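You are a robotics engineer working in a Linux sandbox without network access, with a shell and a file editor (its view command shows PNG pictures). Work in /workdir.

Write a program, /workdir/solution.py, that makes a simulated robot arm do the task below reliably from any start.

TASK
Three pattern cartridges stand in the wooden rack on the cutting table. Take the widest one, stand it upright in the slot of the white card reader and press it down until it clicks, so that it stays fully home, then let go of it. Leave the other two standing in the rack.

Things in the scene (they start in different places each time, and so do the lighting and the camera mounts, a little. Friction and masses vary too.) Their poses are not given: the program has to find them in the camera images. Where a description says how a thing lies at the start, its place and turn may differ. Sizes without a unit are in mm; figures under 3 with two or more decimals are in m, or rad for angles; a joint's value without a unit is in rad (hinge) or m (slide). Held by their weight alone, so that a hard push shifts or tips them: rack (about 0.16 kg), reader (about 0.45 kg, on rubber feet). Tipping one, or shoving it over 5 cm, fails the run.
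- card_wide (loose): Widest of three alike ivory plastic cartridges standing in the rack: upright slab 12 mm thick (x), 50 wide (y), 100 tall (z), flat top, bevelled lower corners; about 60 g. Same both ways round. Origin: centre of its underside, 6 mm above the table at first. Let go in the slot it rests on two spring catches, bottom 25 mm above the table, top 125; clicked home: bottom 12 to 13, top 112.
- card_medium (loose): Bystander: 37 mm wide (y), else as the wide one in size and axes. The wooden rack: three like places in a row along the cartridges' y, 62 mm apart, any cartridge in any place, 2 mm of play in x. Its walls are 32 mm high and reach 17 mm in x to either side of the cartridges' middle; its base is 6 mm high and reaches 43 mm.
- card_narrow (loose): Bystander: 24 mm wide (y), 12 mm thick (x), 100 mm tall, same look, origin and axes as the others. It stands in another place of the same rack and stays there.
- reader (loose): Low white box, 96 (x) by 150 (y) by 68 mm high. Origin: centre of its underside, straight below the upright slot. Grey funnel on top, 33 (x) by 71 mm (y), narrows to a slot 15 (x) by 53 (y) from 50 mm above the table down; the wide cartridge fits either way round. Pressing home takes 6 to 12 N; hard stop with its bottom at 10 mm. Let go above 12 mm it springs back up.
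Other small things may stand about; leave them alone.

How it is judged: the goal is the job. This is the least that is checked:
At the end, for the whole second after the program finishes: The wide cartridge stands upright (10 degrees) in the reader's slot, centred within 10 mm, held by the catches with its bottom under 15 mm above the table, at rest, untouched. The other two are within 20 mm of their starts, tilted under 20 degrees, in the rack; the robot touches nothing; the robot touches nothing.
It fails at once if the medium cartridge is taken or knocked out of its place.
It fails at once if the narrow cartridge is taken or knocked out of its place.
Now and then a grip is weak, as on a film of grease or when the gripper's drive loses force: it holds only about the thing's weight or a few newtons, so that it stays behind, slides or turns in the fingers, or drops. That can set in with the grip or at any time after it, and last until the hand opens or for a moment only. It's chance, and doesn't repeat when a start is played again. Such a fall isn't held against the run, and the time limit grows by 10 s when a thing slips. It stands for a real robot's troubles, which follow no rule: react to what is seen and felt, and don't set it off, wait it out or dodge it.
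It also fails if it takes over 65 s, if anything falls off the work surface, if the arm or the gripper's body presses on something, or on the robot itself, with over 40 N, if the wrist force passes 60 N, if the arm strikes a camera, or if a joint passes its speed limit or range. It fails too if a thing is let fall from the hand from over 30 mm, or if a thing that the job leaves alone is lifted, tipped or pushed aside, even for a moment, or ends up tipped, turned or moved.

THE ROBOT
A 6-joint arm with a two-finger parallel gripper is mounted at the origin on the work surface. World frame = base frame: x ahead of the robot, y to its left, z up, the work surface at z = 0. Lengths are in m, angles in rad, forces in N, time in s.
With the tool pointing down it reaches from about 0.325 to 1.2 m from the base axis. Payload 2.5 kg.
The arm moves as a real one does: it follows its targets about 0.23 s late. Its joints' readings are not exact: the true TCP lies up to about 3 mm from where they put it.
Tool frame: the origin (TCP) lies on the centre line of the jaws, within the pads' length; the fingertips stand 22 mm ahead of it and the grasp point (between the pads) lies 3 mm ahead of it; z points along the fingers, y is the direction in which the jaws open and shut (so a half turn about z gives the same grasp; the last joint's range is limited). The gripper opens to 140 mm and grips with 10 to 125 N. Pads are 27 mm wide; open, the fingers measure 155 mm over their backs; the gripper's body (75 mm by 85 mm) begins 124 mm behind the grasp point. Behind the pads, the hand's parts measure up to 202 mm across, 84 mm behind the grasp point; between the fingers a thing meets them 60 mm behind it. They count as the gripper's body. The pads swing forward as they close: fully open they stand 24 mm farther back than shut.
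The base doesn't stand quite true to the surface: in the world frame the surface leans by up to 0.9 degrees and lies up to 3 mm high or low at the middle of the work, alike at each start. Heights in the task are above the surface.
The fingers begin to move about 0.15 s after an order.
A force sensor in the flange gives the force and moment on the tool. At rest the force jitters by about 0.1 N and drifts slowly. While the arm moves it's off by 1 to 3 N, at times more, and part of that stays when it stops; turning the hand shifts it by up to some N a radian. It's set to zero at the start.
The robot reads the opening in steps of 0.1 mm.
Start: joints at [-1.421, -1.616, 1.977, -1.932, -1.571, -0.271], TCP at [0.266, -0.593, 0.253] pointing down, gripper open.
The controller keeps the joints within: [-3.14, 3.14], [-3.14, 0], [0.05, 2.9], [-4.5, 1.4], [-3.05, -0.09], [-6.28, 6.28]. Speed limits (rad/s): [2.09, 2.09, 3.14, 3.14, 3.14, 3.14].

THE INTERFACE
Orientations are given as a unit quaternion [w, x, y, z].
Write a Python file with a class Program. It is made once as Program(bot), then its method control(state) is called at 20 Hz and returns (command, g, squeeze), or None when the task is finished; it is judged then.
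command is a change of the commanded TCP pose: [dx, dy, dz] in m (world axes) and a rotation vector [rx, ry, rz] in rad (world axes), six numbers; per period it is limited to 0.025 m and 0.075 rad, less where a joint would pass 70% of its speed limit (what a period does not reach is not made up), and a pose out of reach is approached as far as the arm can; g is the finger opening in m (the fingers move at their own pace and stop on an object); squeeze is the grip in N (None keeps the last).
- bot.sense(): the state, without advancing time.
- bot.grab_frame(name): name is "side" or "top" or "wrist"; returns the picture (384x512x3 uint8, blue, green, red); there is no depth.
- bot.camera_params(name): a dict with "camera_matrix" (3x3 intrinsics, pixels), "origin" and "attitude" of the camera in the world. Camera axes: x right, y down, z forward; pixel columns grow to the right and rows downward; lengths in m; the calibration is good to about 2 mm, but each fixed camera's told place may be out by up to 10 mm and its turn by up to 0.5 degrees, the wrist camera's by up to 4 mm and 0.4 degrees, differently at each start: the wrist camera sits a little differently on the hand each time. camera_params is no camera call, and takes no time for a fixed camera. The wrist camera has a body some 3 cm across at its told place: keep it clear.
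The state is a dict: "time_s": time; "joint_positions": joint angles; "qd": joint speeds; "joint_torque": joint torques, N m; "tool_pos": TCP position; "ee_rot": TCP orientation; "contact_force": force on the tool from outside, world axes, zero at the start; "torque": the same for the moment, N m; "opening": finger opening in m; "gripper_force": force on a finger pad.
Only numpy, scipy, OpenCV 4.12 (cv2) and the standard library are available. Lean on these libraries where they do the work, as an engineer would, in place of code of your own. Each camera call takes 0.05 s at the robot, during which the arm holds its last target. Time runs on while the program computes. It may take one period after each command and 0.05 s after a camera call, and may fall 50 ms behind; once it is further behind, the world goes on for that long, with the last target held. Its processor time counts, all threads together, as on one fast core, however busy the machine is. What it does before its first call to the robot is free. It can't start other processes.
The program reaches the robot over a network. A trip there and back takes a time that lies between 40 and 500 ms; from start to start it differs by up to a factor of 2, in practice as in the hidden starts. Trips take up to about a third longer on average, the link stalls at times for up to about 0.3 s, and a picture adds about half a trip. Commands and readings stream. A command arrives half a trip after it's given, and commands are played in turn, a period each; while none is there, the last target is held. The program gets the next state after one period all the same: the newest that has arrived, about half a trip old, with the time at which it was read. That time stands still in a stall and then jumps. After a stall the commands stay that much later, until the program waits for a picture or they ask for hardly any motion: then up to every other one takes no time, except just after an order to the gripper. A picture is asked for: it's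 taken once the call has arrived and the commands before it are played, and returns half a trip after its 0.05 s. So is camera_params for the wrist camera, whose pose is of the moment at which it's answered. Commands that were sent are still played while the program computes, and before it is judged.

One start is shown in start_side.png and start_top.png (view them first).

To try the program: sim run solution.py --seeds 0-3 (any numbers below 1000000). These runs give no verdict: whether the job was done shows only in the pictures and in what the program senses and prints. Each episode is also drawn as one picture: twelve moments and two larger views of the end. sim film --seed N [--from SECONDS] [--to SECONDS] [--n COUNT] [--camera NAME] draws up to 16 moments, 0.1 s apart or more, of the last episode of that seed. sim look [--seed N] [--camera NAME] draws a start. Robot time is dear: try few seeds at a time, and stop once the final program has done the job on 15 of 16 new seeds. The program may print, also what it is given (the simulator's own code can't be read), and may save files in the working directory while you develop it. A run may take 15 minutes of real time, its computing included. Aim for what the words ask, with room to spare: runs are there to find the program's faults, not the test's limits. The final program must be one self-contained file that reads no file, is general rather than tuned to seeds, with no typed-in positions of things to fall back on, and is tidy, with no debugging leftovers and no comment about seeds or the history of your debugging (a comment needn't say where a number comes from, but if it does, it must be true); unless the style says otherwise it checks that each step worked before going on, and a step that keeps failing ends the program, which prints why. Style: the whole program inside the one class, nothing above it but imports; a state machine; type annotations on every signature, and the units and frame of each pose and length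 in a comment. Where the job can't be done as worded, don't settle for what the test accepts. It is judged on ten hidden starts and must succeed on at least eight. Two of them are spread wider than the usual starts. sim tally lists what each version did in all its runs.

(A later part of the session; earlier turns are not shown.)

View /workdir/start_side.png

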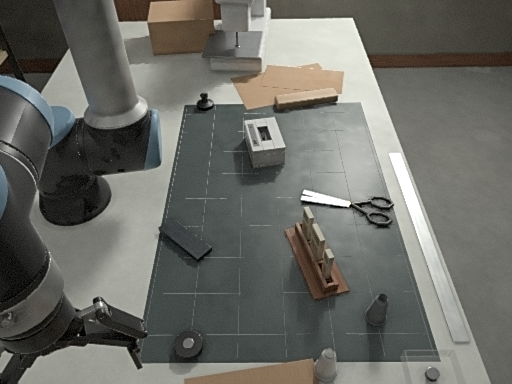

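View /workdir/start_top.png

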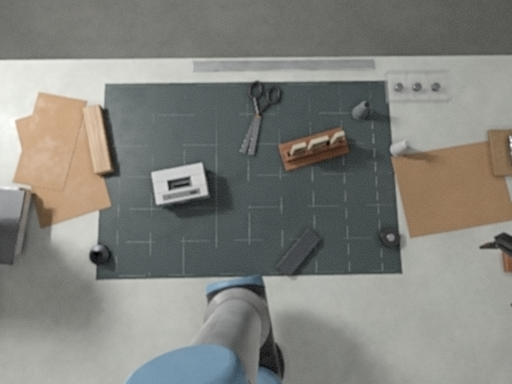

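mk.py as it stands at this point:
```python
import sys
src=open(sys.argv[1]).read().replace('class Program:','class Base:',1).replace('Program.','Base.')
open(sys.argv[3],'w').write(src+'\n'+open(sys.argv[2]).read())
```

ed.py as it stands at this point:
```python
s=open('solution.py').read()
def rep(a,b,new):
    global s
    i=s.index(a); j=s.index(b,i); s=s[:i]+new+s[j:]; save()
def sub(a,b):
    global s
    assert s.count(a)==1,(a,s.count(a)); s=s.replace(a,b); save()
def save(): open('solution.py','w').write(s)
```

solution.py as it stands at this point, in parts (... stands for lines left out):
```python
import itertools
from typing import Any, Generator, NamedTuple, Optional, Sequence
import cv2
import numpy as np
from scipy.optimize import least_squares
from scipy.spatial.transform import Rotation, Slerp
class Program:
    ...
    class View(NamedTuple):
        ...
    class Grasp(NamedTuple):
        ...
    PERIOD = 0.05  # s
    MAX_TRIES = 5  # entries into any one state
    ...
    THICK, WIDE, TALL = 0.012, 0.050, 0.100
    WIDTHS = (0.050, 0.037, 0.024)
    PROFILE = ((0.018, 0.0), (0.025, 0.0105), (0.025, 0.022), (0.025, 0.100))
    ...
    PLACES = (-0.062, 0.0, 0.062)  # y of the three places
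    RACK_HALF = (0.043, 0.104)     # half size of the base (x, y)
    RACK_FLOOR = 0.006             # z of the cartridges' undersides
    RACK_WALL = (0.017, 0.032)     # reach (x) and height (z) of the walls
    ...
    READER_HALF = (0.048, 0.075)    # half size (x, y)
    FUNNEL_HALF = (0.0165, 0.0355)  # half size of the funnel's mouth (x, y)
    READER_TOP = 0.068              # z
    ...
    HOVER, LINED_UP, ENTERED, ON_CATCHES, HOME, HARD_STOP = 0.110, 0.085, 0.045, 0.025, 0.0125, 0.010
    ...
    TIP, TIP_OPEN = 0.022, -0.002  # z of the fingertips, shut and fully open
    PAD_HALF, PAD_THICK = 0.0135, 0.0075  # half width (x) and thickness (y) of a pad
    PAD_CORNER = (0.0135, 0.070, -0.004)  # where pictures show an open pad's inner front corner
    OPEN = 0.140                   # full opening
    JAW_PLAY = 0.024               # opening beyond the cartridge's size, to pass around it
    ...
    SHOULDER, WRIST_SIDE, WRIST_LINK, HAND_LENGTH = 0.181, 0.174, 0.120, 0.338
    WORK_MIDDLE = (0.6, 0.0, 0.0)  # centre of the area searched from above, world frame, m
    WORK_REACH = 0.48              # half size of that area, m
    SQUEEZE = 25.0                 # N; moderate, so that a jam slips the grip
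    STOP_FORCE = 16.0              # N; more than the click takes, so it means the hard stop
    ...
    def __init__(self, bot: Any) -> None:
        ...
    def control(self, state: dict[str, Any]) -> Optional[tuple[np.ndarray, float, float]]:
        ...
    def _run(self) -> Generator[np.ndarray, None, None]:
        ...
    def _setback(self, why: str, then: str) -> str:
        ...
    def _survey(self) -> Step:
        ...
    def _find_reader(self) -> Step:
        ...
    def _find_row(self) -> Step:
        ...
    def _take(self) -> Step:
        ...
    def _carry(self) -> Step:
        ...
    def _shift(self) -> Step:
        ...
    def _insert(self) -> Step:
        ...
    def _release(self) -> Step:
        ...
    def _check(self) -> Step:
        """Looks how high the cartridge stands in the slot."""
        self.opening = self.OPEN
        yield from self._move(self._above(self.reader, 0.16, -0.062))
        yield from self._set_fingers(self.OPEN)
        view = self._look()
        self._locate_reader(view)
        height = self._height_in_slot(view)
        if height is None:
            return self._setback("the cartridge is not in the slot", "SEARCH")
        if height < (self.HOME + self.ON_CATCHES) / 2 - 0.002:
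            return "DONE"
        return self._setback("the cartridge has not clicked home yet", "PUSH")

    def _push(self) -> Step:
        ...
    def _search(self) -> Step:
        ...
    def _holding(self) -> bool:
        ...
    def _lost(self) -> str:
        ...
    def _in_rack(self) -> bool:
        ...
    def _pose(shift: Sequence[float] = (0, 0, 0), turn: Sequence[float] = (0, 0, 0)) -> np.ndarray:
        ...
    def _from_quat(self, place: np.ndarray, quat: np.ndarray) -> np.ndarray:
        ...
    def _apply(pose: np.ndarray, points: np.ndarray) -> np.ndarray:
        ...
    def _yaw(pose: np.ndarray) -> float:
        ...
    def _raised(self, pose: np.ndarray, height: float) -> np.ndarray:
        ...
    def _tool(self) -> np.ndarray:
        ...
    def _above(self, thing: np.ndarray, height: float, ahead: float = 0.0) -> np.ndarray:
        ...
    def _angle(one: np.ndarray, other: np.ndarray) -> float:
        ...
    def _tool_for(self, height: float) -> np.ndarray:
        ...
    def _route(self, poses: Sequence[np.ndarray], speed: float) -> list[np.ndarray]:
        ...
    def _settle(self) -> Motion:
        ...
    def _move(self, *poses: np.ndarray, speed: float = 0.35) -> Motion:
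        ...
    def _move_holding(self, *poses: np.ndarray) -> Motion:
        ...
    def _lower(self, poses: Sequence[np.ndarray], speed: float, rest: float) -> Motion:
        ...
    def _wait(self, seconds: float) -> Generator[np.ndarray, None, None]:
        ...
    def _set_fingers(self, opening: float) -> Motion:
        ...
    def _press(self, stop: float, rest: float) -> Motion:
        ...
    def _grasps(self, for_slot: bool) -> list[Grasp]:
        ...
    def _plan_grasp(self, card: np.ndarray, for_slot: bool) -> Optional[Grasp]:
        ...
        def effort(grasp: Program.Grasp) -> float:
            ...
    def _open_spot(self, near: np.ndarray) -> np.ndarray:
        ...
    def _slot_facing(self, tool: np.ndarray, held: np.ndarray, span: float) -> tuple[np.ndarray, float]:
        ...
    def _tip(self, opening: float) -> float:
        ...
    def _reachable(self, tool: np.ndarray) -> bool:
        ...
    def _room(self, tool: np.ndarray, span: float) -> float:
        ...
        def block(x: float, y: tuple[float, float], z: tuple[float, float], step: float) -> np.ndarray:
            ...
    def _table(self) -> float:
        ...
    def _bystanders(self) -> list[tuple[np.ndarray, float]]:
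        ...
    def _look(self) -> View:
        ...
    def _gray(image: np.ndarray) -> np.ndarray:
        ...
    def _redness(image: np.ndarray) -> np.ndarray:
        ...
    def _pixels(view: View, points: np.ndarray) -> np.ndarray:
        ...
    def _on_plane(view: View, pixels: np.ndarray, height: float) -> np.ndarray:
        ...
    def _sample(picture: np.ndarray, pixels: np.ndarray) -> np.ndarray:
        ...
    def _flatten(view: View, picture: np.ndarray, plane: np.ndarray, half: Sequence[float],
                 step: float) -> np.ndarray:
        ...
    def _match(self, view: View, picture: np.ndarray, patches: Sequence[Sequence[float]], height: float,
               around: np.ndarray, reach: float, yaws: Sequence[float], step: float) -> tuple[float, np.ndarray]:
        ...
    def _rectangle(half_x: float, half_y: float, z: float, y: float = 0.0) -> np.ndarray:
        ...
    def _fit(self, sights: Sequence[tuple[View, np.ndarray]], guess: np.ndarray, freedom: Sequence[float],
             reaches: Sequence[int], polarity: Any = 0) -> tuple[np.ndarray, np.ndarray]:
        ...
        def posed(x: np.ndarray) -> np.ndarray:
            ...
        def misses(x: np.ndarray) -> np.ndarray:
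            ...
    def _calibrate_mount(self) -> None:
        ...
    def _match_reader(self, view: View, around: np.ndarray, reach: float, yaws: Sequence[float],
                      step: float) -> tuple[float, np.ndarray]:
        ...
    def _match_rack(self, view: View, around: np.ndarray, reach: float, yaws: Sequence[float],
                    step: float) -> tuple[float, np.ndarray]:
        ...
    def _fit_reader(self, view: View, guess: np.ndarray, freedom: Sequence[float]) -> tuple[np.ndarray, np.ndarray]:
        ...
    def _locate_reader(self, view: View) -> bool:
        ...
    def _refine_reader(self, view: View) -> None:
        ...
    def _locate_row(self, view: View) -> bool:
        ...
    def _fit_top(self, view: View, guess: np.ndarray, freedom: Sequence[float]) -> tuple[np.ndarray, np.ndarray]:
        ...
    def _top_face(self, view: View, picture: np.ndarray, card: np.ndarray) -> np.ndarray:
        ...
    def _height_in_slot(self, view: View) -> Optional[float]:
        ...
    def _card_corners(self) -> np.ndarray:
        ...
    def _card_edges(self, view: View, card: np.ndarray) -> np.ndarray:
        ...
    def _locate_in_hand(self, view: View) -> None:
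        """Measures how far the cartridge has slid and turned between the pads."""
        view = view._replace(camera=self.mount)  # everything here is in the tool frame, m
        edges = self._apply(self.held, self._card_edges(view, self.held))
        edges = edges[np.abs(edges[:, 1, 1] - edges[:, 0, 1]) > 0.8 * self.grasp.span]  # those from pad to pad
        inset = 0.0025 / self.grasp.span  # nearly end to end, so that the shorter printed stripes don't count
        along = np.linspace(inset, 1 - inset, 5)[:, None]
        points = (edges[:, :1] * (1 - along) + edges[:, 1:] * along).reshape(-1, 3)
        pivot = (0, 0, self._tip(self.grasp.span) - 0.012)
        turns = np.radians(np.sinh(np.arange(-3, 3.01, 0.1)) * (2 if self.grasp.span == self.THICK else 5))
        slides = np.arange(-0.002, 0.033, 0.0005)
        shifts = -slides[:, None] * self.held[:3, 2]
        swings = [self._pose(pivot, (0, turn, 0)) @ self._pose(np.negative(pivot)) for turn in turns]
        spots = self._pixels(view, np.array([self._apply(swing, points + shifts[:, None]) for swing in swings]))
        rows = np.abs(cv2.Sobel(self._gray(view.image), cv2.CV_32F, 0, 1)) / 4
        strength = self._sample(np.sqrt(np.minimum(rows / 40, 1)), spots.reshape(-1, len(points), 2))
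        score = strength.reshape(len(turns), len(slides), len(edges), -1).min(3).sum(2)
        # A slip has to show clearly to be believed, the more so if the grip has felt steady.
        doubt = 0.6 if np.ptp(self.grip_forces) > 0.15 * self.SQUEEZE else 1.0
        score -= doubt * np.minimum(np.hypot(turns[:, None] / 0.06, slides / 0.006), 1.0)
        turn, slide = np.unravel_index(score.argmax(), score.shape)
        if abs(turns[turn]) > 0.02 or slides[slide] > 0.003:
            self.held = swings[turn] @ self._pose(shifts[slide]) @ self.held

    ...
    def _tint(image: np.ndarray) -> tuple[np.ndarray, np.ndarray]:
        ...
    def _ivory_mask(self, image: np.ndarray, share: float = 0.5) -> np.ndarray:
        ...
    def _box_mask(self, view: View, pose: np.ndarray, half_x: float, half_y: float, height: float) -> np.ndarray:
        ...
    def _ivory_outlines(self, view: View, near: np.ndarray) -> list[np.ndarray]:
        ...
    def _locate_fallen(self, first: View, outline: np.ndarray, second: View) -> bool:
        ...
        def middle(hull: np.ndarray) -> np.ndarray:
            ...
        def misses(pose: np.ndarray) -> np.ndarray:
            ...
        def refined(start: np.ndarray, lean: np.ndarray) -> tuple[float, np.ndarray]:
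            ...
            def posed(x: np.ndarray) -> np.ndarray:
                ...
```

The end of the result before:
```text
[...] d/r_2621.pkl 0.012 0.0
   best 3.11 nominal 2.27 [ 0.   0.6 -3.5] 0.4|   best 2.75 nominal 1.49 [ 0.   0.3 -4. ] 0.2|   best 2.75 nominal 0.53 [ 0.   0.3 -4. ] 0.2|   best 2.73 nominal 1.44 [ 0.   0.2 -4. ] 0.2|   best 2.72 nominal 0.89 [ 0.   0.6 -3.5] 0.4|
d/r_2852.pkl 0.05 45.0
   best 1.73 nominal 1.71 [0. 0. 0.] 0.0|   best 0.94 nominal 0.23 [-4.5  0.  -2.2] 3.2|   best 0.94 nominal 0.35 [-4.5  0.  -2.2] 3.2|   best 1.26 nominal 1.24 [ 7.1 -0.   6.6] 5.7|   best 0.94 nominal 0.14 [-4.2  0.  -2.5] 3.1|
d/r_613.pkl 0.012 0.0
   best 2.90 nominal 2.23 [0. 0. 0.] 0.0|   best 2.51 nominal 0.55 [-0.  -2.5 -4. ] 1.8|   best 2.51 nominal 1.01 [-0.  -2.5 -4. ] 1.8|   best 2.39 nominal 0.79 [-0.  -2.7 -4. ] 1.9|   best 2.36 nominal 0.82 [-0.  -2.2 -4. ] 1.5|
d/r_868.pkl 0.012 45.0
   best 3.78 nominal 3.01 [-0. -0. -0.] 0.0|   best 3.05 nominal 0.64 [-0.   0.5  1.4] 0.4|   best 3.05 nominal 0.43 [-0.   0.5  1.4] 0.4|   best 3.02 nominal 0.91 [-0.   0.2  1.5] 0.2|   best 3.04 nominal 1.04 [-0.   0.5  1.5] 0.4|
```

```bash
cd /workdir; sed -i 's/slides\[slide\] > 0.003/slides[slide] > 0.004/; s/abs(turns\[turn\]) > 0.02 /abs(turns[turn]) > 0.025 /' solution.py; (cat drop.py; echo "LO,HI=22,29") > drop2.py; python3 mk.py solution.py drop2.py run3.py; sim run run3.py --seeds 19,20,23,24
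```

```text
seed 19: ran (55.79 s, 0.72 s of it while the program computed)
  peaks (forces smoothed over 0.04 s; joint_speed as a share of its limit): {'wrist_N': 19.18, 'joint_speed': 0.45}
  printed:
     forced drop at tick 26
    13.8 s: the cartridge slipped from the fingers; next: SEARCH
     height None
     fallen True [402.2  62.3   5. ] up in card frame [-1. -0.  0.]
     grasp False 0.05 90.0 [-16.4   0.   50. ]
     grasp True 0.05 59.99999999999999 [-20.7   0.   79.5]
     WEAK True 26.4 _shift 0.0
     grasp True 0.05 59.99999999999999 [-20.7   0.   79.5]
     WEAK False 31.2 _carry 24.5
     refine [-0.1 -0.6  0.7]
     height 22.6
    44.1 s: the cartridge has not clicked home yet; next: PUSH
     press True stop err -0.1 peak [ 0.7  2.7 18.1]
     height 11.3
    Done: the wide cartridge is home in the reader.
    survey@0.0 find_reader@1.4 find_row@5.5 take@8.5 carry@12.0 search@13.8 take@18.2 shift@22.3 take@27.1 carry@31.2 insert@35.3 release@39.2 check@40.6 push@44.1 check@52.0
    d/r_2480.pkl
seed 20: ran (42.9 s, 1.02 s of it while the program computed)
  peaks (forces smoothed over 0.04 s; joint_speed as a share of its limit): {'wrist_N': 21.84, 'joint_speed': 0.42}
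  printed:
     forced drop at tick 28
    12.3 s: the cartridge slipped from the fingers; next: SEARCH
     height None
     fallen True [ 526.  -101.7    5.6] up in card frame [-1. -0.  0.]
     grasp True 0.05 45.0 [-20.4   0.   83.4]
     in hand [-2.   0.   1.6] 1.5226014672358255
     refine [-0.1 -0.5 -0.1]
     height 18.5
    32.1 s: the cartridge has not clicked home yet; next: PUSH
     press True stop err -0.1 peak [ 4.7  1.6 20.2]
     height 12.4
    Done: the wide cartridge is home in the reader.
    survey@0.0 find_reader@1.1 find_row@4.7 take@7.2 carry@10.5 search@12.3 take@16.0 carry@20.4 insert@23.9 release@27.7 check@28.9 push@32.1 check@39.4
    d/r_490.pkl
seed 23: ran (44.43 s, 1.65 s of it while the program computed)
  peaks (forces smoothed over 0.04 s; joint_speed as a share of its limit): {'wrist_N': 18.46, 'joint_speed': 0.35}
  printed:
     forced drop at tick 26
     WEAK True 12.2 _carry 0.0
    12.6 s: the cartridge slipped from the fingers; next: CHECK
     height None
    14.2 s: the cartridge is not in the slot; next: SEARCH
     height None
     fallen True [ 532.1 -156.9   52.7] up in card frame [-0.2  0.8  0.6]
     grasp True 0.012 29.999999999999993 [-0.  10.9 83.9]
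     WEAK False 22.3 _carry 29.3
     in hand [-0.   9.3  1.8] 7.253720815693946
     refine [-1.4  0.8 -0.2]
     height 27.8
    31.8 s: the cartridge has not clicked home yet; next: PUSH
     press True stop err -0.1 peak [ 1.9  3.7 17.8]
     height 10.8
    Done: the wide cartridge is home in the reader.
    survey@0.0 find_reader@1.1 find_row@4.1 take@6.5 carry@10.4 check@12.6 search@14.2 take@17.9 carry@22.3 insert@24.7 release@28.5 check@29.7 push@31.8 check@40.8
    d/r_1873.pkl
seed 24: ran (52.52 s, 1.1 s of it while the program computed)
  peaks (forces smoothed over 0.04 s; joint_speed as a share of its limit): {'wrist_N': 23.28, 'joint_speed': 0.48}
  printed:
     forced drop at tick 23
    12.2 s: the cartridge slipped from the fingers; next: SEARCH
     height None
     fallen True [444.5  -8.2   6.7] up in card frame [-1. -0.  0.]
     grasp False 0.05 90.0 [-16.4   0.   50. ]
     grasp True 0.05 70.0 [-19.9   0.   76.5]
     WEAK True 25.1 _shift 0.0
     grasp True 0.05 70.0 [-19.9   0.   76.5]
     WEAK False 29.4 _carry 25.0
     refine [-1.6 -0.5  0.1]
     height 23.0
    41.0 s: the cartridge has not clicked home yet; next: PUSH
     press True stop err -1.8 peak [ 5.9  1.5 22.1]
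     height 11.3
    Done: the wide cartridge is home in the reader.
    survey@0.0 find_reader@0.9 find_row@4.8 take@7.3 carry@10.7 search@12.2 take@15.7 shift@20.6 take@25.8 carry@29.4 insert@32.9 release@36.4 check@37.7 push@41.0 check@48.9
    d/r_2300.pkl
seed 19 drawn, picture: /workdir/pics/film_32_19.png
seed 20 drawn, picture: /workdir/pics/film_32_20.png
seed 23 drawn, picture: /workdir/pics/film_32_23.png
seed 24 drawn, picture: /workdir/pics/film_32_24.png
4 run
```

```bash
cd /workdir; python3 - <<'E'
from ed import *
sub("if height < (self.HOME + self.ON_CATCHES) / 2 - 0.002:","if height < self.HOME + 0.002:")
E
awk 'length>120{print FILENAME": "FNR": "length}' solution.py; wc -l solution.py; sed -n 1,480p solution.py
```

```text
solution.py: 533: 121
946 solution.py
import itertools
from typing import Any, Generator, NamedTuple, Optional, Sequence

import cv2
import numpy as np
from scipy.optimize import least_squares
from scipy.spatial.transform import Rotation, Slerp


class Program:
    """Moves the widest cartridge from the rack into the card reader and clicks it home.

    State machine (each state yields one TCP target per period and returns the next state):

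        SURVEY > READER > RACK > GRASP > CARRY > INSERT > RELEASE > CHECK > DONE
        CHECK > PUSH > CHECK      the cartridge is in the slot but not home
        any > SEARCH > GRASP      the cartridge has left the fingers
        GRASP > SHIFT > GRASP     it has fallen where it can't be taken for the slot
        any > FAILED              a step keeps failing

    Units are m, rad, N and s; "px" is pixels. A pose is a 4x4 matrix, in the world frame unless
    its comment names another. The frames of cartridge, rack and reader have their origin in the
    middle of the underside, z up, y along the row or slot, x across it.
    """

    class View(NamedTuple):
        """A picture and where it was taken from."""

        image: np.ndarray   # blue, green, red
        matrix: np.ndarray  # intrinsics, px
        camera: np.ndarray  # camera pose, world frame, m

    class Grasp(NamedTuple):
        """A way to hold the cartridge."""

        tool: np.ndarray  # TCP pose, cartridge frame, m
        span: float       # size of the cartridge between the pads, m

    Step = Generator[np.ndarray, None, str]     # a state: yields TCP targets (world frame, m)
    Motion = Generator[np.ndarray, None, bool]  # a motion: likewise, returns whether it worked

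    PERIOD = 0.05  # s
    MAX_TRIES = 5  # entries into any one state

    # Cartridges, m, cartridge frame. The profile is half the wide one's face, as (y, z).
    THICK, WIDE, TALL = 0.012, 0.050, 0.100
    WIDTHS = (0.050, 0.037, 0.024)
    PROFILE = ((0.018, 0.0), (0.025, 0.0105), (0.025, 0.022), (0.025, 0.100))

    # Rack, m, rack frame.
    PLACES = (-0.062, 0.0, 0.062)  # y of the three places
    RACK_HALF = (0.043, 0.104)     # half size of the base (x, y)
    RACK_FLOOR = 0.006             # z of the cartridges' undersides
    RACK_WALL = (0.017, 0.032)     # reach (x) and height (z) of the walls

    # Reader, m, reader frame.
    READER_HALF = (0.048, 0.075)    # half size (x, y)
    FUNNEL_HALF = (0.0165, 0.0355)  # half size of the funnel's mouth (x, y)
    READER_TOP = 0.068              # z
    # Heights (z) of the cartridge's underside on its way in.
    HOVER, LINED_UP, ENTERED, ON_CATCHES, HOME, HARD_STOP = 0.110, 0.085, 0.045, 0.025, 0.0125, 0.010

    # Hand, m, tool frame.
    TIP, TIP_OPEN = 0.022, -0.002  # z of the fingertips, shut and fully open
    PAD_HALF, PAD_THICK = 0.0135, 0.0075  # half width (x) and thickness (y) of a pad
    PAD_CORNER = (0.0135, 0.070, -0.004)  # where pictures show an open pad's inner front corner
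    OPEN = 0.140                   # full opening
    JAW_PLAY = 0.024               # opening beyond the cartridge's size, to pass around it

    # Arm, m: height of the shoulder, sideways and forward offsets of the wrist, wrist to TCP.
    SHOULDER, WRIST_SIDE, WRIST_LINK, HAND_LENGTH = 0.181, 0.174, 0.120, 0.338

    WORK_MIDDLE = (0.6, 0.0, 0.0)  # centre of the area searched from above, world frame, m
    WORK_REACH = 0.48              # half size of that area, m
    SQUEEZE = 25.0                 # N; moderate, so that a jam slips the grip
    STOP_FORCE = 16.0              # N; more than the click takes, so it means the hard stop

    # ------------------------------------------------------------------ interface

    def __init__(self, bot: Any) -> None:
        self.bot = bot
        self.state: dict[str, Any] = bot.sense()
        self.target = self._tool()  # commanded TCP pose, world frame, m
        self.opening = self.OPEN    # commanded opening, m
        self.trouble = ""           # the last thing that went wrong

        self.matrix = np.eye(3)     # wrist camera intrinsics, px
        self.mount = np.eye(4)      # wrist camera pose, tool frame, m
        self.ivory = (0.0, 0.0)     # the cartridges' yellowness and hue (rad) in this light
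        self.overview: Optional[Program.View] = None
        self.pad_pictures: list[np.ndarray] = []  # wrist pictures with the hand fully open
        self.ruled_out: list[np.ndarray] = []     # false finds in the overview, world frame, m

        self.reader = np.eye(4)     # pose, world frame, m
        self.rack = np.eye(4)       # pose, world frame, m
        self.card = np.eye(4)       # wide cartridge's pose when last seen or held, world frame, m
        self.held = np.eye(4)       # wide cartridge's pose while gripped, tool frame, m
        self.order: tuple[float, ...] = ()  # widths of the cartridges in the three places, m
        self.grasp = self.Grasp(np.eye(4), self.THICK)
        self.grip_forces: list[float] = []  # pad forces since the last grip, N
        self.machine = self._run()

    def control(self, state: dict[str, Any]) -> Optional[tuple[np.ndarray, float, float]]:
        """Advances the state machine by one period."""
        self.state = state
        self.grip_forces.append(state["gripper_force"])
        goal = next(self.machine, None)
        if goal is None:
            return None
        shift = goal[:3, 3] - self.target[:3, 3]  # world axes, m
        turn = Rotation.from_matrix(goal[:3, :3] @ self.target[:3, :3].T).as_rotvec()  # world axes, rad
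        self.target = goal
        return np.r_[shift, turn], self.opening, self.SQUEEZE

    def _run(self) -> Generator[np.ndarray, None, None]:
        states = {"SURVEY": self._survey, "READER": self._find_reader, "RACK": self._find_row,
                  "GRASP": self._take, "CARRY": self._carry, "INSERT": self._insert,
                  "RELEASE": self._release, "CHECK": self._check, "PUSH": self._push,
                  "SEARCH": self._search, "SHIFT": self._shift}
        tries = dict.fromkeys(states, 0)
        name = "SURVEY"
        while name in states and tries[name] < self.MAX_TRIES:
            tries[name] += 1
            name = yield from states[name]()
        if name == "DONE":
            print("Done: the wide cartridge is home in the reader.")
        else:
            print(f"Giving up ({name}): {self.trouble}.")
        yield from self._wait(0.3)

    def _setback(self, why: str, then: str) -> str:
        """Reports what went wrong and passes on the state that deals with it."""
        self.trouble = why
        print(f"{self.state['time_s']:.1f} s: {why}; next: {then}")
        return then

    # ------------------------------------------------------------------ states

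    def _survey(self) -> Step:
        """Finds reader and rack roughly in the top camera's picture."""
        if self.overview is None:
            told = self.bot.camera_params("wrist")
            self.matrix = told["camera_matrix"]
            self.mount = np.linalg.inv(self._tool()) @ self._from_quat(told["origin"], told["attitude"])
            self.pad_pictures.append(self._look().image)
            told = self.bot.camera_params("top")
            self.overview = self.View(self.bot.grab_frame("top"), told["camera_matrix"],
                                      self._from_quat(told["origin"], told["attitude"]))
        view = self.overview._replace(image=self.overview.image.copy())
        for place in self.ruled_out:
            cv2.circle(view.image, self._pixels(view, place).astype(int).tolist(), 25, (60, 60, 60), -1)
        middle, yaws = self._pose(self.WORK_MIDDLE), np.radians(np.arange(-90, 90, 6))
        reader_score, self.reader = self._match_reader(view, middle, self.WORK_REACH, yaws, 0.004)
        rack_score, self.rack = self._match_rack(view, middle, self.WORK_REACH, yaws, 0.004)
        yield self.target
        if min(reader_score, rack_score) < 0.4:
            return self._setback("reader or rack is not to be seen from above", "FAILED")
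        return "READER"

    def _find_reader(self) -> Step:
        """Calibrates the wrist camera on the fingertips and measures the reader from close by."""
        stand = self._above(self.reader, 0.16, 0.02)
        yield from self._move(self._raised(stand, 0.06), stand)
        self.pad_pictures.append(self._look().image)
        self._calibrate_mount()
        view = self.View(self.pad_pictures[-1], self.matrix, self._tool() @ self.mount)
        if not self._locate_reader(view):
            self.ruled_out.append(self.reader[:3, 3] + (0, 0, self.READER_TOP))
            return self._setback("the reader is not where the overview put it", "SURVEY")
        return "RACK"

    def _find_row(self) -> Step:
        """Measures the three cartridges' tops and picks the widest."""
        yield from self._move(self._above(self.rack, 0.17, -0.02))
        if self._locate_row(self._look()):
            return "GRASP"
        if self.order:
            return self._setback("the wide cartridge is no longer in its place", "SEARCH")
        self.ruled_out.append(self.rack[:3, 3])
        return self._setback("no row of three cartridges where the overview put the rack", "SURVEY")

    def _take(self) -> Step:
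        """Grips the cartridge, however it stands or lies."""
        grasp, then = self._plan_grasp(self.card, for_slot=True), "CARRY"
        if grasp is None:
            grasp, then = self._plan_grasp(self.card, for_slot=False), "SHIFT"
        if grasp is None:
            return self._setback("the cartridge lies where the hand cannot take it", "FAILED")
        self.grasp, self.held = grasp, np.linalg.inv(grasp.tool)
        self.opening = grasp.span + self.JAW_PLAY
        grip = self.card @ grasp.tool
        ready = grip @ self._pose((0, 0, -0.06))
        over = self._raised(ready, max(0.0, 0.15 - ready[2, 3]))
        if not (yield from self._move(over, ready)):
            return self._setback("the arm did not get to the cartridge", "SEARCH")
        rest = self.state["contact_force"]
        yield from self._move(grip, speed=0.12)
        if np.linalg.norm(self.state["contact_force"] - rest) > 10.0:
            yield from self._move(ready, over)
            return self._setback("the fingers met something on the way in", "SEARCH")
        for _ in range(2):
            yield from self._set_fingers(0.0)
            if self._holding() and self.state["gripper_force"] > 0.6 * self.SQUEEZE:
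                self.grip_forces = [self.state["gripper_force"]]
                return then
            yield from self._set_fingers(grasp.span + self.JAW_PLAY)
        yield from self._move(ready, over)
        return self._setback("no firm grip on the cartridge", "SEARCH")

    def _carry(self) -> Step:
        """Takes the cartridge, upright, to above the slot."""
        self.reader = self._slot_facing(self.target, self.held, self.grasp.span)[0]
        hover = self._tool_for(self.HOVER)
        lifted = self._raised(self.target, hover[2, 3] - self.target[2, 3])
        if self._in_rack():
            # Leave the row sideways, so that a slip cannot land on the other two.
            side = np.copysign(0.07, (np.linalg.inv(self.rack) @ self.reader)[0, 3])  # x, rack frame, m
            way = [lifted, self._pose(side * self.rack[:3, 0]) @ lifted, hover]
        else:
            way = [self._raised(lifted, 0.035), self._raised(hover, 0.035), hover]
        return "INSERT" if (yield from self._move_holding(*way)) else self._lost()

    def _shift(self) -> Step:
        """Lays a fallen cartridge down in the open, turned so that it can be taken for the slot."""
        middle = self._apply(self.card, np.array([0, 0, self.TALL / 2]))  # world frame, m
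        lowest = self._apply(self.card, self._card_corners())[..., 2].min()  # world z, m
        spot = np.r_[self._open_spot(middle), middle[2] - lowest + self._table()]
        for turn in np.radians((0, 45, -45, 90, -90, 135, -135, 180)):
            card = self._pose(spot, (0, 0, turn)) @ self._pose(-middle) @ self.card
            if self._plan_grasp(card, for_slot=True) is not None:
                break
        else:
            return self._setback("there is no room to lay the cartridge down", "FAILED")
        down = self._raised(card @ self.grasp.tool, 0.002)
        over = self._raised(down, 0.14)
        if not (yield from self._move_holding(self._raised(self.target, over[2, 3] - self.target[2, 3]),
                                              over, self._raised(down, 0.03))):
            return self._lost()
        yield from self._move(down, speed=0.05)
        yield from self._set_fingers(self.grasp.span + self.JAW_PLAY)
        yield from self._route([self._raised(down, 0.07)], 0.25)
        self.card = card
        return "GRASP"

    def _insert(self) -> Step:
        """Lines the cartridge up by sight, lowers it and, if the hand is upright, presses it home."""
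        view = self._look()
        if not self._holding():
            return self._lost()
        self._locate_in_hand(view)
        self._refine_reader(view)
        if self._room(self._tool_for(self.ON_CATCHES), self.grasp.span) < 0.0:
            return self._setback("the cartridge has turned too far in the fingers to go in", "FAILED")
        rest = self.state["contact_force"][2]
        upright = self._tool_for(self.HOME)[2, 2] < -0.95
        entered = yield from self._lower([self._tool_for(self.LINED_UP), self._tool_for(self.ENTERED)], 0.08, rest)
        if entered and not upright:
            entered = yield from self._lower([self._tool_for(self.ON_CATCHES + 0.002)], 0.02, rest)
        if not entered:
            yield from self._move(self._tool_for(self.HOVER), speed=0.15)
            return self._setback("the cartridge jammed on its way into the slot", "INSERT")
        if upright:
            yield from self._press(self._tool_for(self.HARD_STOP)[2, 3], rest)
        return "RELEASE"

    def _release(self) -> Step:
        """Lets go and backs off along the fingers."""
        self.card = self._raised(self.reader, self.HOME)
        yield from self._set_fingers(self.grasp.span + self.JAW_PLAY)
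        clear = self.target @ self._pose((0, 0, -0.06))
        yield from self._route([clear, self._raised(clear, max(0.0, 0.16 - clear[2, 3]))], 0.2)
        return "CHECK"

    def _check(self) -> Step:
        """Looks how high the cartridge stands in the slot."""
        self.opening = self.OPEN
        yield from self._move(self._above(self.reader, 0.16, -0.062))
        yield from self._set_fingers(self.OPEN)
        view = self._look()
        self._locate_reader(view)
        height = self._height_in_slot(view)
        if height is None:
            return self._setback("the cartridge is not in the slot", "SEARCH")
        if height < self.HOME + 0.002:
            return "DONE"
        return self._setback("the cartridge has not clicked home yet", "PUSH")

    def _push(self) -> Step:
        """Presses on the cartridge's top with the shut fingertips."""
        reach = self.TALL + self.TIP  # TCP above the cartridge's underside at contact, m
        yield from self._set_fingers(0.0)
        yield from self._move(self._above(self.card, reach + 0.006), speed=0.1)
        yield from self._press(self.reader[2, 3] + self.HARD_STOP + reach, self.state["contact_force"][2])
        yield from self._route([self._raised(self.target, 0.03)], 0.15)
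        return "CHECK"

    def _search(self) -> Step:
        """Finds the cartridge again: in its place, in the slot, or fallen."""
        self.opening = self.OPEN
        if self.target[2, 3] < 0.15:
            yield from self._move(self._raised(self.target, 0.15 - self.target[2, 3]))
        for place in (self.card, (self.rack + self.reader) / 2, self.reader, self.rack):
            spot = self._pose((*place[:2, 3], self._table()), (0, 0, self._yaw(self.rack)))
            yield from self._move(self._above(spot, 0.23, -0.02))
            yield from self._set_fingers(self.OPEN)
            first = self._look()
            if self._locate_row(first):
                return "GRASP"
            if self._height_in_slot(first) is not None:
                return "CHECK"
            for outline in self._ivory_outlines(first, spot[:3, 3])[:2]:
                # The second picture is taken from beside the find, to see it in depth.
                seen = self._on_plane(first, outline, self._table() + 0.03)  # world frame, m
                across = np.linalg.svd(seen - seen.mean(0))[2][1]
                stands = []
                for offset in (0.09 * across, -0.09 * across):  # world axes, m
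                    spot[:2, 3] = (seen.mean(0) + offset)[:2]
                    stands.append(self._above(spot, 0.21, -0.04))
                yield from self._move(max(stands, key=lambda stand: (
                    np.hypot(*stand[:2, 3]) > 0.36, np.linalg.norm((stand @ self.mount - first.camera)[:2, 3]))))
                if self._locate_fallen(first, outline, self._look()):
                    return "GRASP"
        return self._setback("the wide cartridge is nowhere to be seen", "FAILED")

    def _holding(self) -> bool:
        return abs(self.state["opening"] - self.grasp.span) < 0.005

    def _lost(self) -> str:
        self.card = self._tool() @ self.held
        over_slot = np.linalg.norm((self.card - self.reader)[:2, 3]) < self.FUNNEL_HALF[1]
        return self._setback("the cartridge slipped from the fingers", "CHECK" if over_slot else "SEARCH")

    def _in_rack(self) -> bool:
        x, y = (np.linalg.inv(self.rack) @ self.card)[:2, 3]  # rack frame, m
        return abs(x) < self.RACK_WALL[0] and abs(y) < self.RACK_HALF[1]

    # ------------------------------------------------------------------ poses

    @staticmethod
    def _pose(shift: Sequence[float] = (0, 0, 0), turn: Sequence[float] = (0, 0, 0)) -> np.ndarray:
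        """Pose from a shift (m) and a rotation vector (rad), both in the parent frame."""
        pose = np.eye(4)
        pose[:3, :3] = cv2.Rodrigues(np.array(turn, float))[0]
        pose[:3, 3] = shift
        return pose

    def _from_quat(self, place: np.ndarray, quat: np.ndarray) -> np.ndarray:
        """Pose from a position (m) and a quaternion [w, x, y, z], world frame."""
        return self._pose(place, Rotation.from_quat(np.roll(quat, -1)).as_rotvec())

    @staticmethod
    def _apply(pose: np.ndarray, points: np.ndarray) -> np.ndarray:
        """Takes points (m) from a pose's own frame into its parent frame."""
        return points @ pose[:3, :3].T + pose[:3, 3]

    @staticmethod
    def _yaw(pose: np.ndarray) -> float:
        """Turn of an upright pose about world z, rad."""
        return float(np.arctan2(-pose[0, 1], pose[1, 1]))

    def _raised(self, pose: np.ndarray, height: float) -> np.ndarray:
        """The pose moved along world z by height (m)."""
        return self._pose((0, 0, height)) @ pose

    def _tool(self) -> np.ndarray:
        """Measured TCP pose, world frame, m."""
        return self._from_quat(self.state["tool_pos"], self.state["ee_rot"])

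    def _above(self, thing: np.ndarray, height: float, ahead: float = 0.0) -> np.ndarray:
        """TCP pose pointing down with the jaws along a thing's x, whichever way round is nearer.

        height: above the thing's origin (world z, m); ahead: offset along tool x, m.
        """
        ways = [self._pose(thing[:3, 3], (0, 0, self._yaw(thing) + quarter))
                @ self._pose((ahead, 0, height), (np.pi, 0, 0)) for quarter in (-np.pi / 2, np.pi / 2)]
        return min(ways, key=lambda way: self._angle(self.target, way))

    @staticmethod
    def _angle(one: np.ndarray, other: np.ndarray) -> float:
        """Rotation between two poses, rad."""
        return float(np.arccos(np.clip((np.sum(one[:3, :3] * other[:3, :3]) - 1) / 2, -1, 1)))

    def _tool_for(self, height: float) -> np.ndarray:
        """TCP pose that holds the cartridge on the slot's axis, underside at height (reader frame, m)."""
        return self.reader @ self._pose((0, 0, height)) @ np.linalg.inv(self.held)

    # ------------------------------------------------------------------ motion

    def _route(self, poses: Sequence[np.ndarray], speed: float) -> list[np.ndarray]:
        """TCP targets, one per period, through poses at speed (m/s), with rounded corners."""
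        ramp, turn_rate = 7, 1.0  # periods to reach speed; rad/s
        stops = np.array([self.target, *poses])
        turns = Rotation.from_matrix(stops[:, :3, :3])
        seconds = np.maximum(np.linalg.norm(np.diff(stops[:, :3, 3], axis=0), axis=1) / speed,
                             (turns[1:] * turns[:-1].inv()).magnitude() / turn_rate)
        knots = np.r_[0, np.cumsum(seconds / self.PERIOD + 1e-3)]
        if knots[-1] < 0.01:
            return [stops[-1]]
        ticks = np.arange(2 - ramp, np.ceil(knots[-1]) + ramp)
        track = np.array([np.convolve(np.interp(ticks, knots, row), np.ones(ramp) / ramp, "valid")
                          for row in (*stops[:, :3, 3].T, knots)]).T
        attitudes = Slerp(knots, turns)(np.clip(track[:, 3], 0, knots[-1])).as_rotvec()
        return [self._pose(place, turn) for place, turn in zip(track[:, :3], attitudes)]

    def _settle(self) -> Motion:
        """Waits for the arm to come to rest on its target."""
        for _ in range(30):
            tool = self._tool()
            if (np.linalg.norm(tool[:3, 3] - self.target[:3, 3]) < 0.001
                    and self._angle(tool, self.target) < 0.005 and np.abs(self.state["qd"]).max() < 0.03):
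                return True
            yield self.target
        return False

    def _move(self, *poses: np.ndarray, speed: float = 0.35) -> Motion:
        """Moves through TCP poses at speed (m/s) and makes up what the controller's limits cut off."""
        rest = self.state["contact_force"]
        yield from self._route(poses, speed)
        if (yield from self._settle()):
            return True
        if np.linalg.norm(self.state["contact_force"] - rest) > 8.0:
            return False
        self.target = self._tool()
        yield from self._route(poses[-1:], speed / 2)
        return (yield from self._settle())

    def _move_holding(self, *poses: np.ndarray) -> Motion:
        """Moves through TCP poses; stops if the cartridge leaves the fingers."""
        for pose in self._route(poses, 0.3):
            if not self._holding():
                return False
            yield pose
        yield from self._move(poses[-1])
        return self._holding()

    def _lower(self, poses: Sequence[np.ndarray], speed: float, rest: float) -> Motion:
        """Moves through TCP poses at speed (m/s); fails if the vertical force rises well above rest (N)."""
        for pose in self._route(poses, speed):
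            if self.state["contact_force"][2] - rest > 12.0:
                return False
            yield pose
        yield from self._settle()
        return self.state["contact_force"][2] - rest < 8.0

    def _wait(self, seconds: float) -> Generator[np.ndarray, None, None]:
        for _ in range(round(seconds / self.PERIOD)):
            yield self.target

    def _set_fingers(self, opening: float) -> Motion:
        """Orders an opening (m) and waits until the fingers are there or have closed on something."""
        self.opening, closing, gripping = opening, opening < self.state["opening"], 0
        for _ in range(40):
            gripping += closing and self.state["gripper_force"] > 2.0
            if abs(self.state["opening"] - opening) < 0.0005 or gripping > 3:
                return True
            yield self.target
        return False

    def _press(self, stop: float, rest: float) -> Motion:
        """Presses down until the hard stop is felt, then takes the load off.

        stop: expected TCP height there (world z, m); rest: vertical force before contact, N.
        The arm is stiff and answers late, so near the stop the target may run only a little
        ahead of the measured position.
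        """
        floor = max(stop - 0.008, self.reader[2, 3] + self.READER_TOP + self.TIP + 0.002)  # lowest target, world z, m
        felt_stop = None  # where the catches' touch puts the stop, world z, m; higher if the cartridge has slid
        for _ in range(round(12.0 / self.PERIOD)):
            force, height = self.state["contact_force"][2] - rest, self.state["tool_pos"][2]
            if force > self.STOP_FORCE or height < floor + 0.0005:
                break
            if felt_stop is None and force > 4.0:
                felt_stop = height - (self.ON_CATCHES - self.HARD_STOP) + 0.002
            aim = self.target[2, 3]  # world z, m
            if aim < stop + 0.003 or (felt_stop is not None and aim < felt_stop + 0.003 and height > felt_stop - 0.004):
                speed = 0.005 if height - aim < 0.0012 else 0.0008  # m/s
            else:
                speed = 0.011
            yield self._raised(self.target, -min(speed * self.PERIOD, aim - floor))
        yield self._raised(self.target, height + 0.001 - self.target[2, 3])
```

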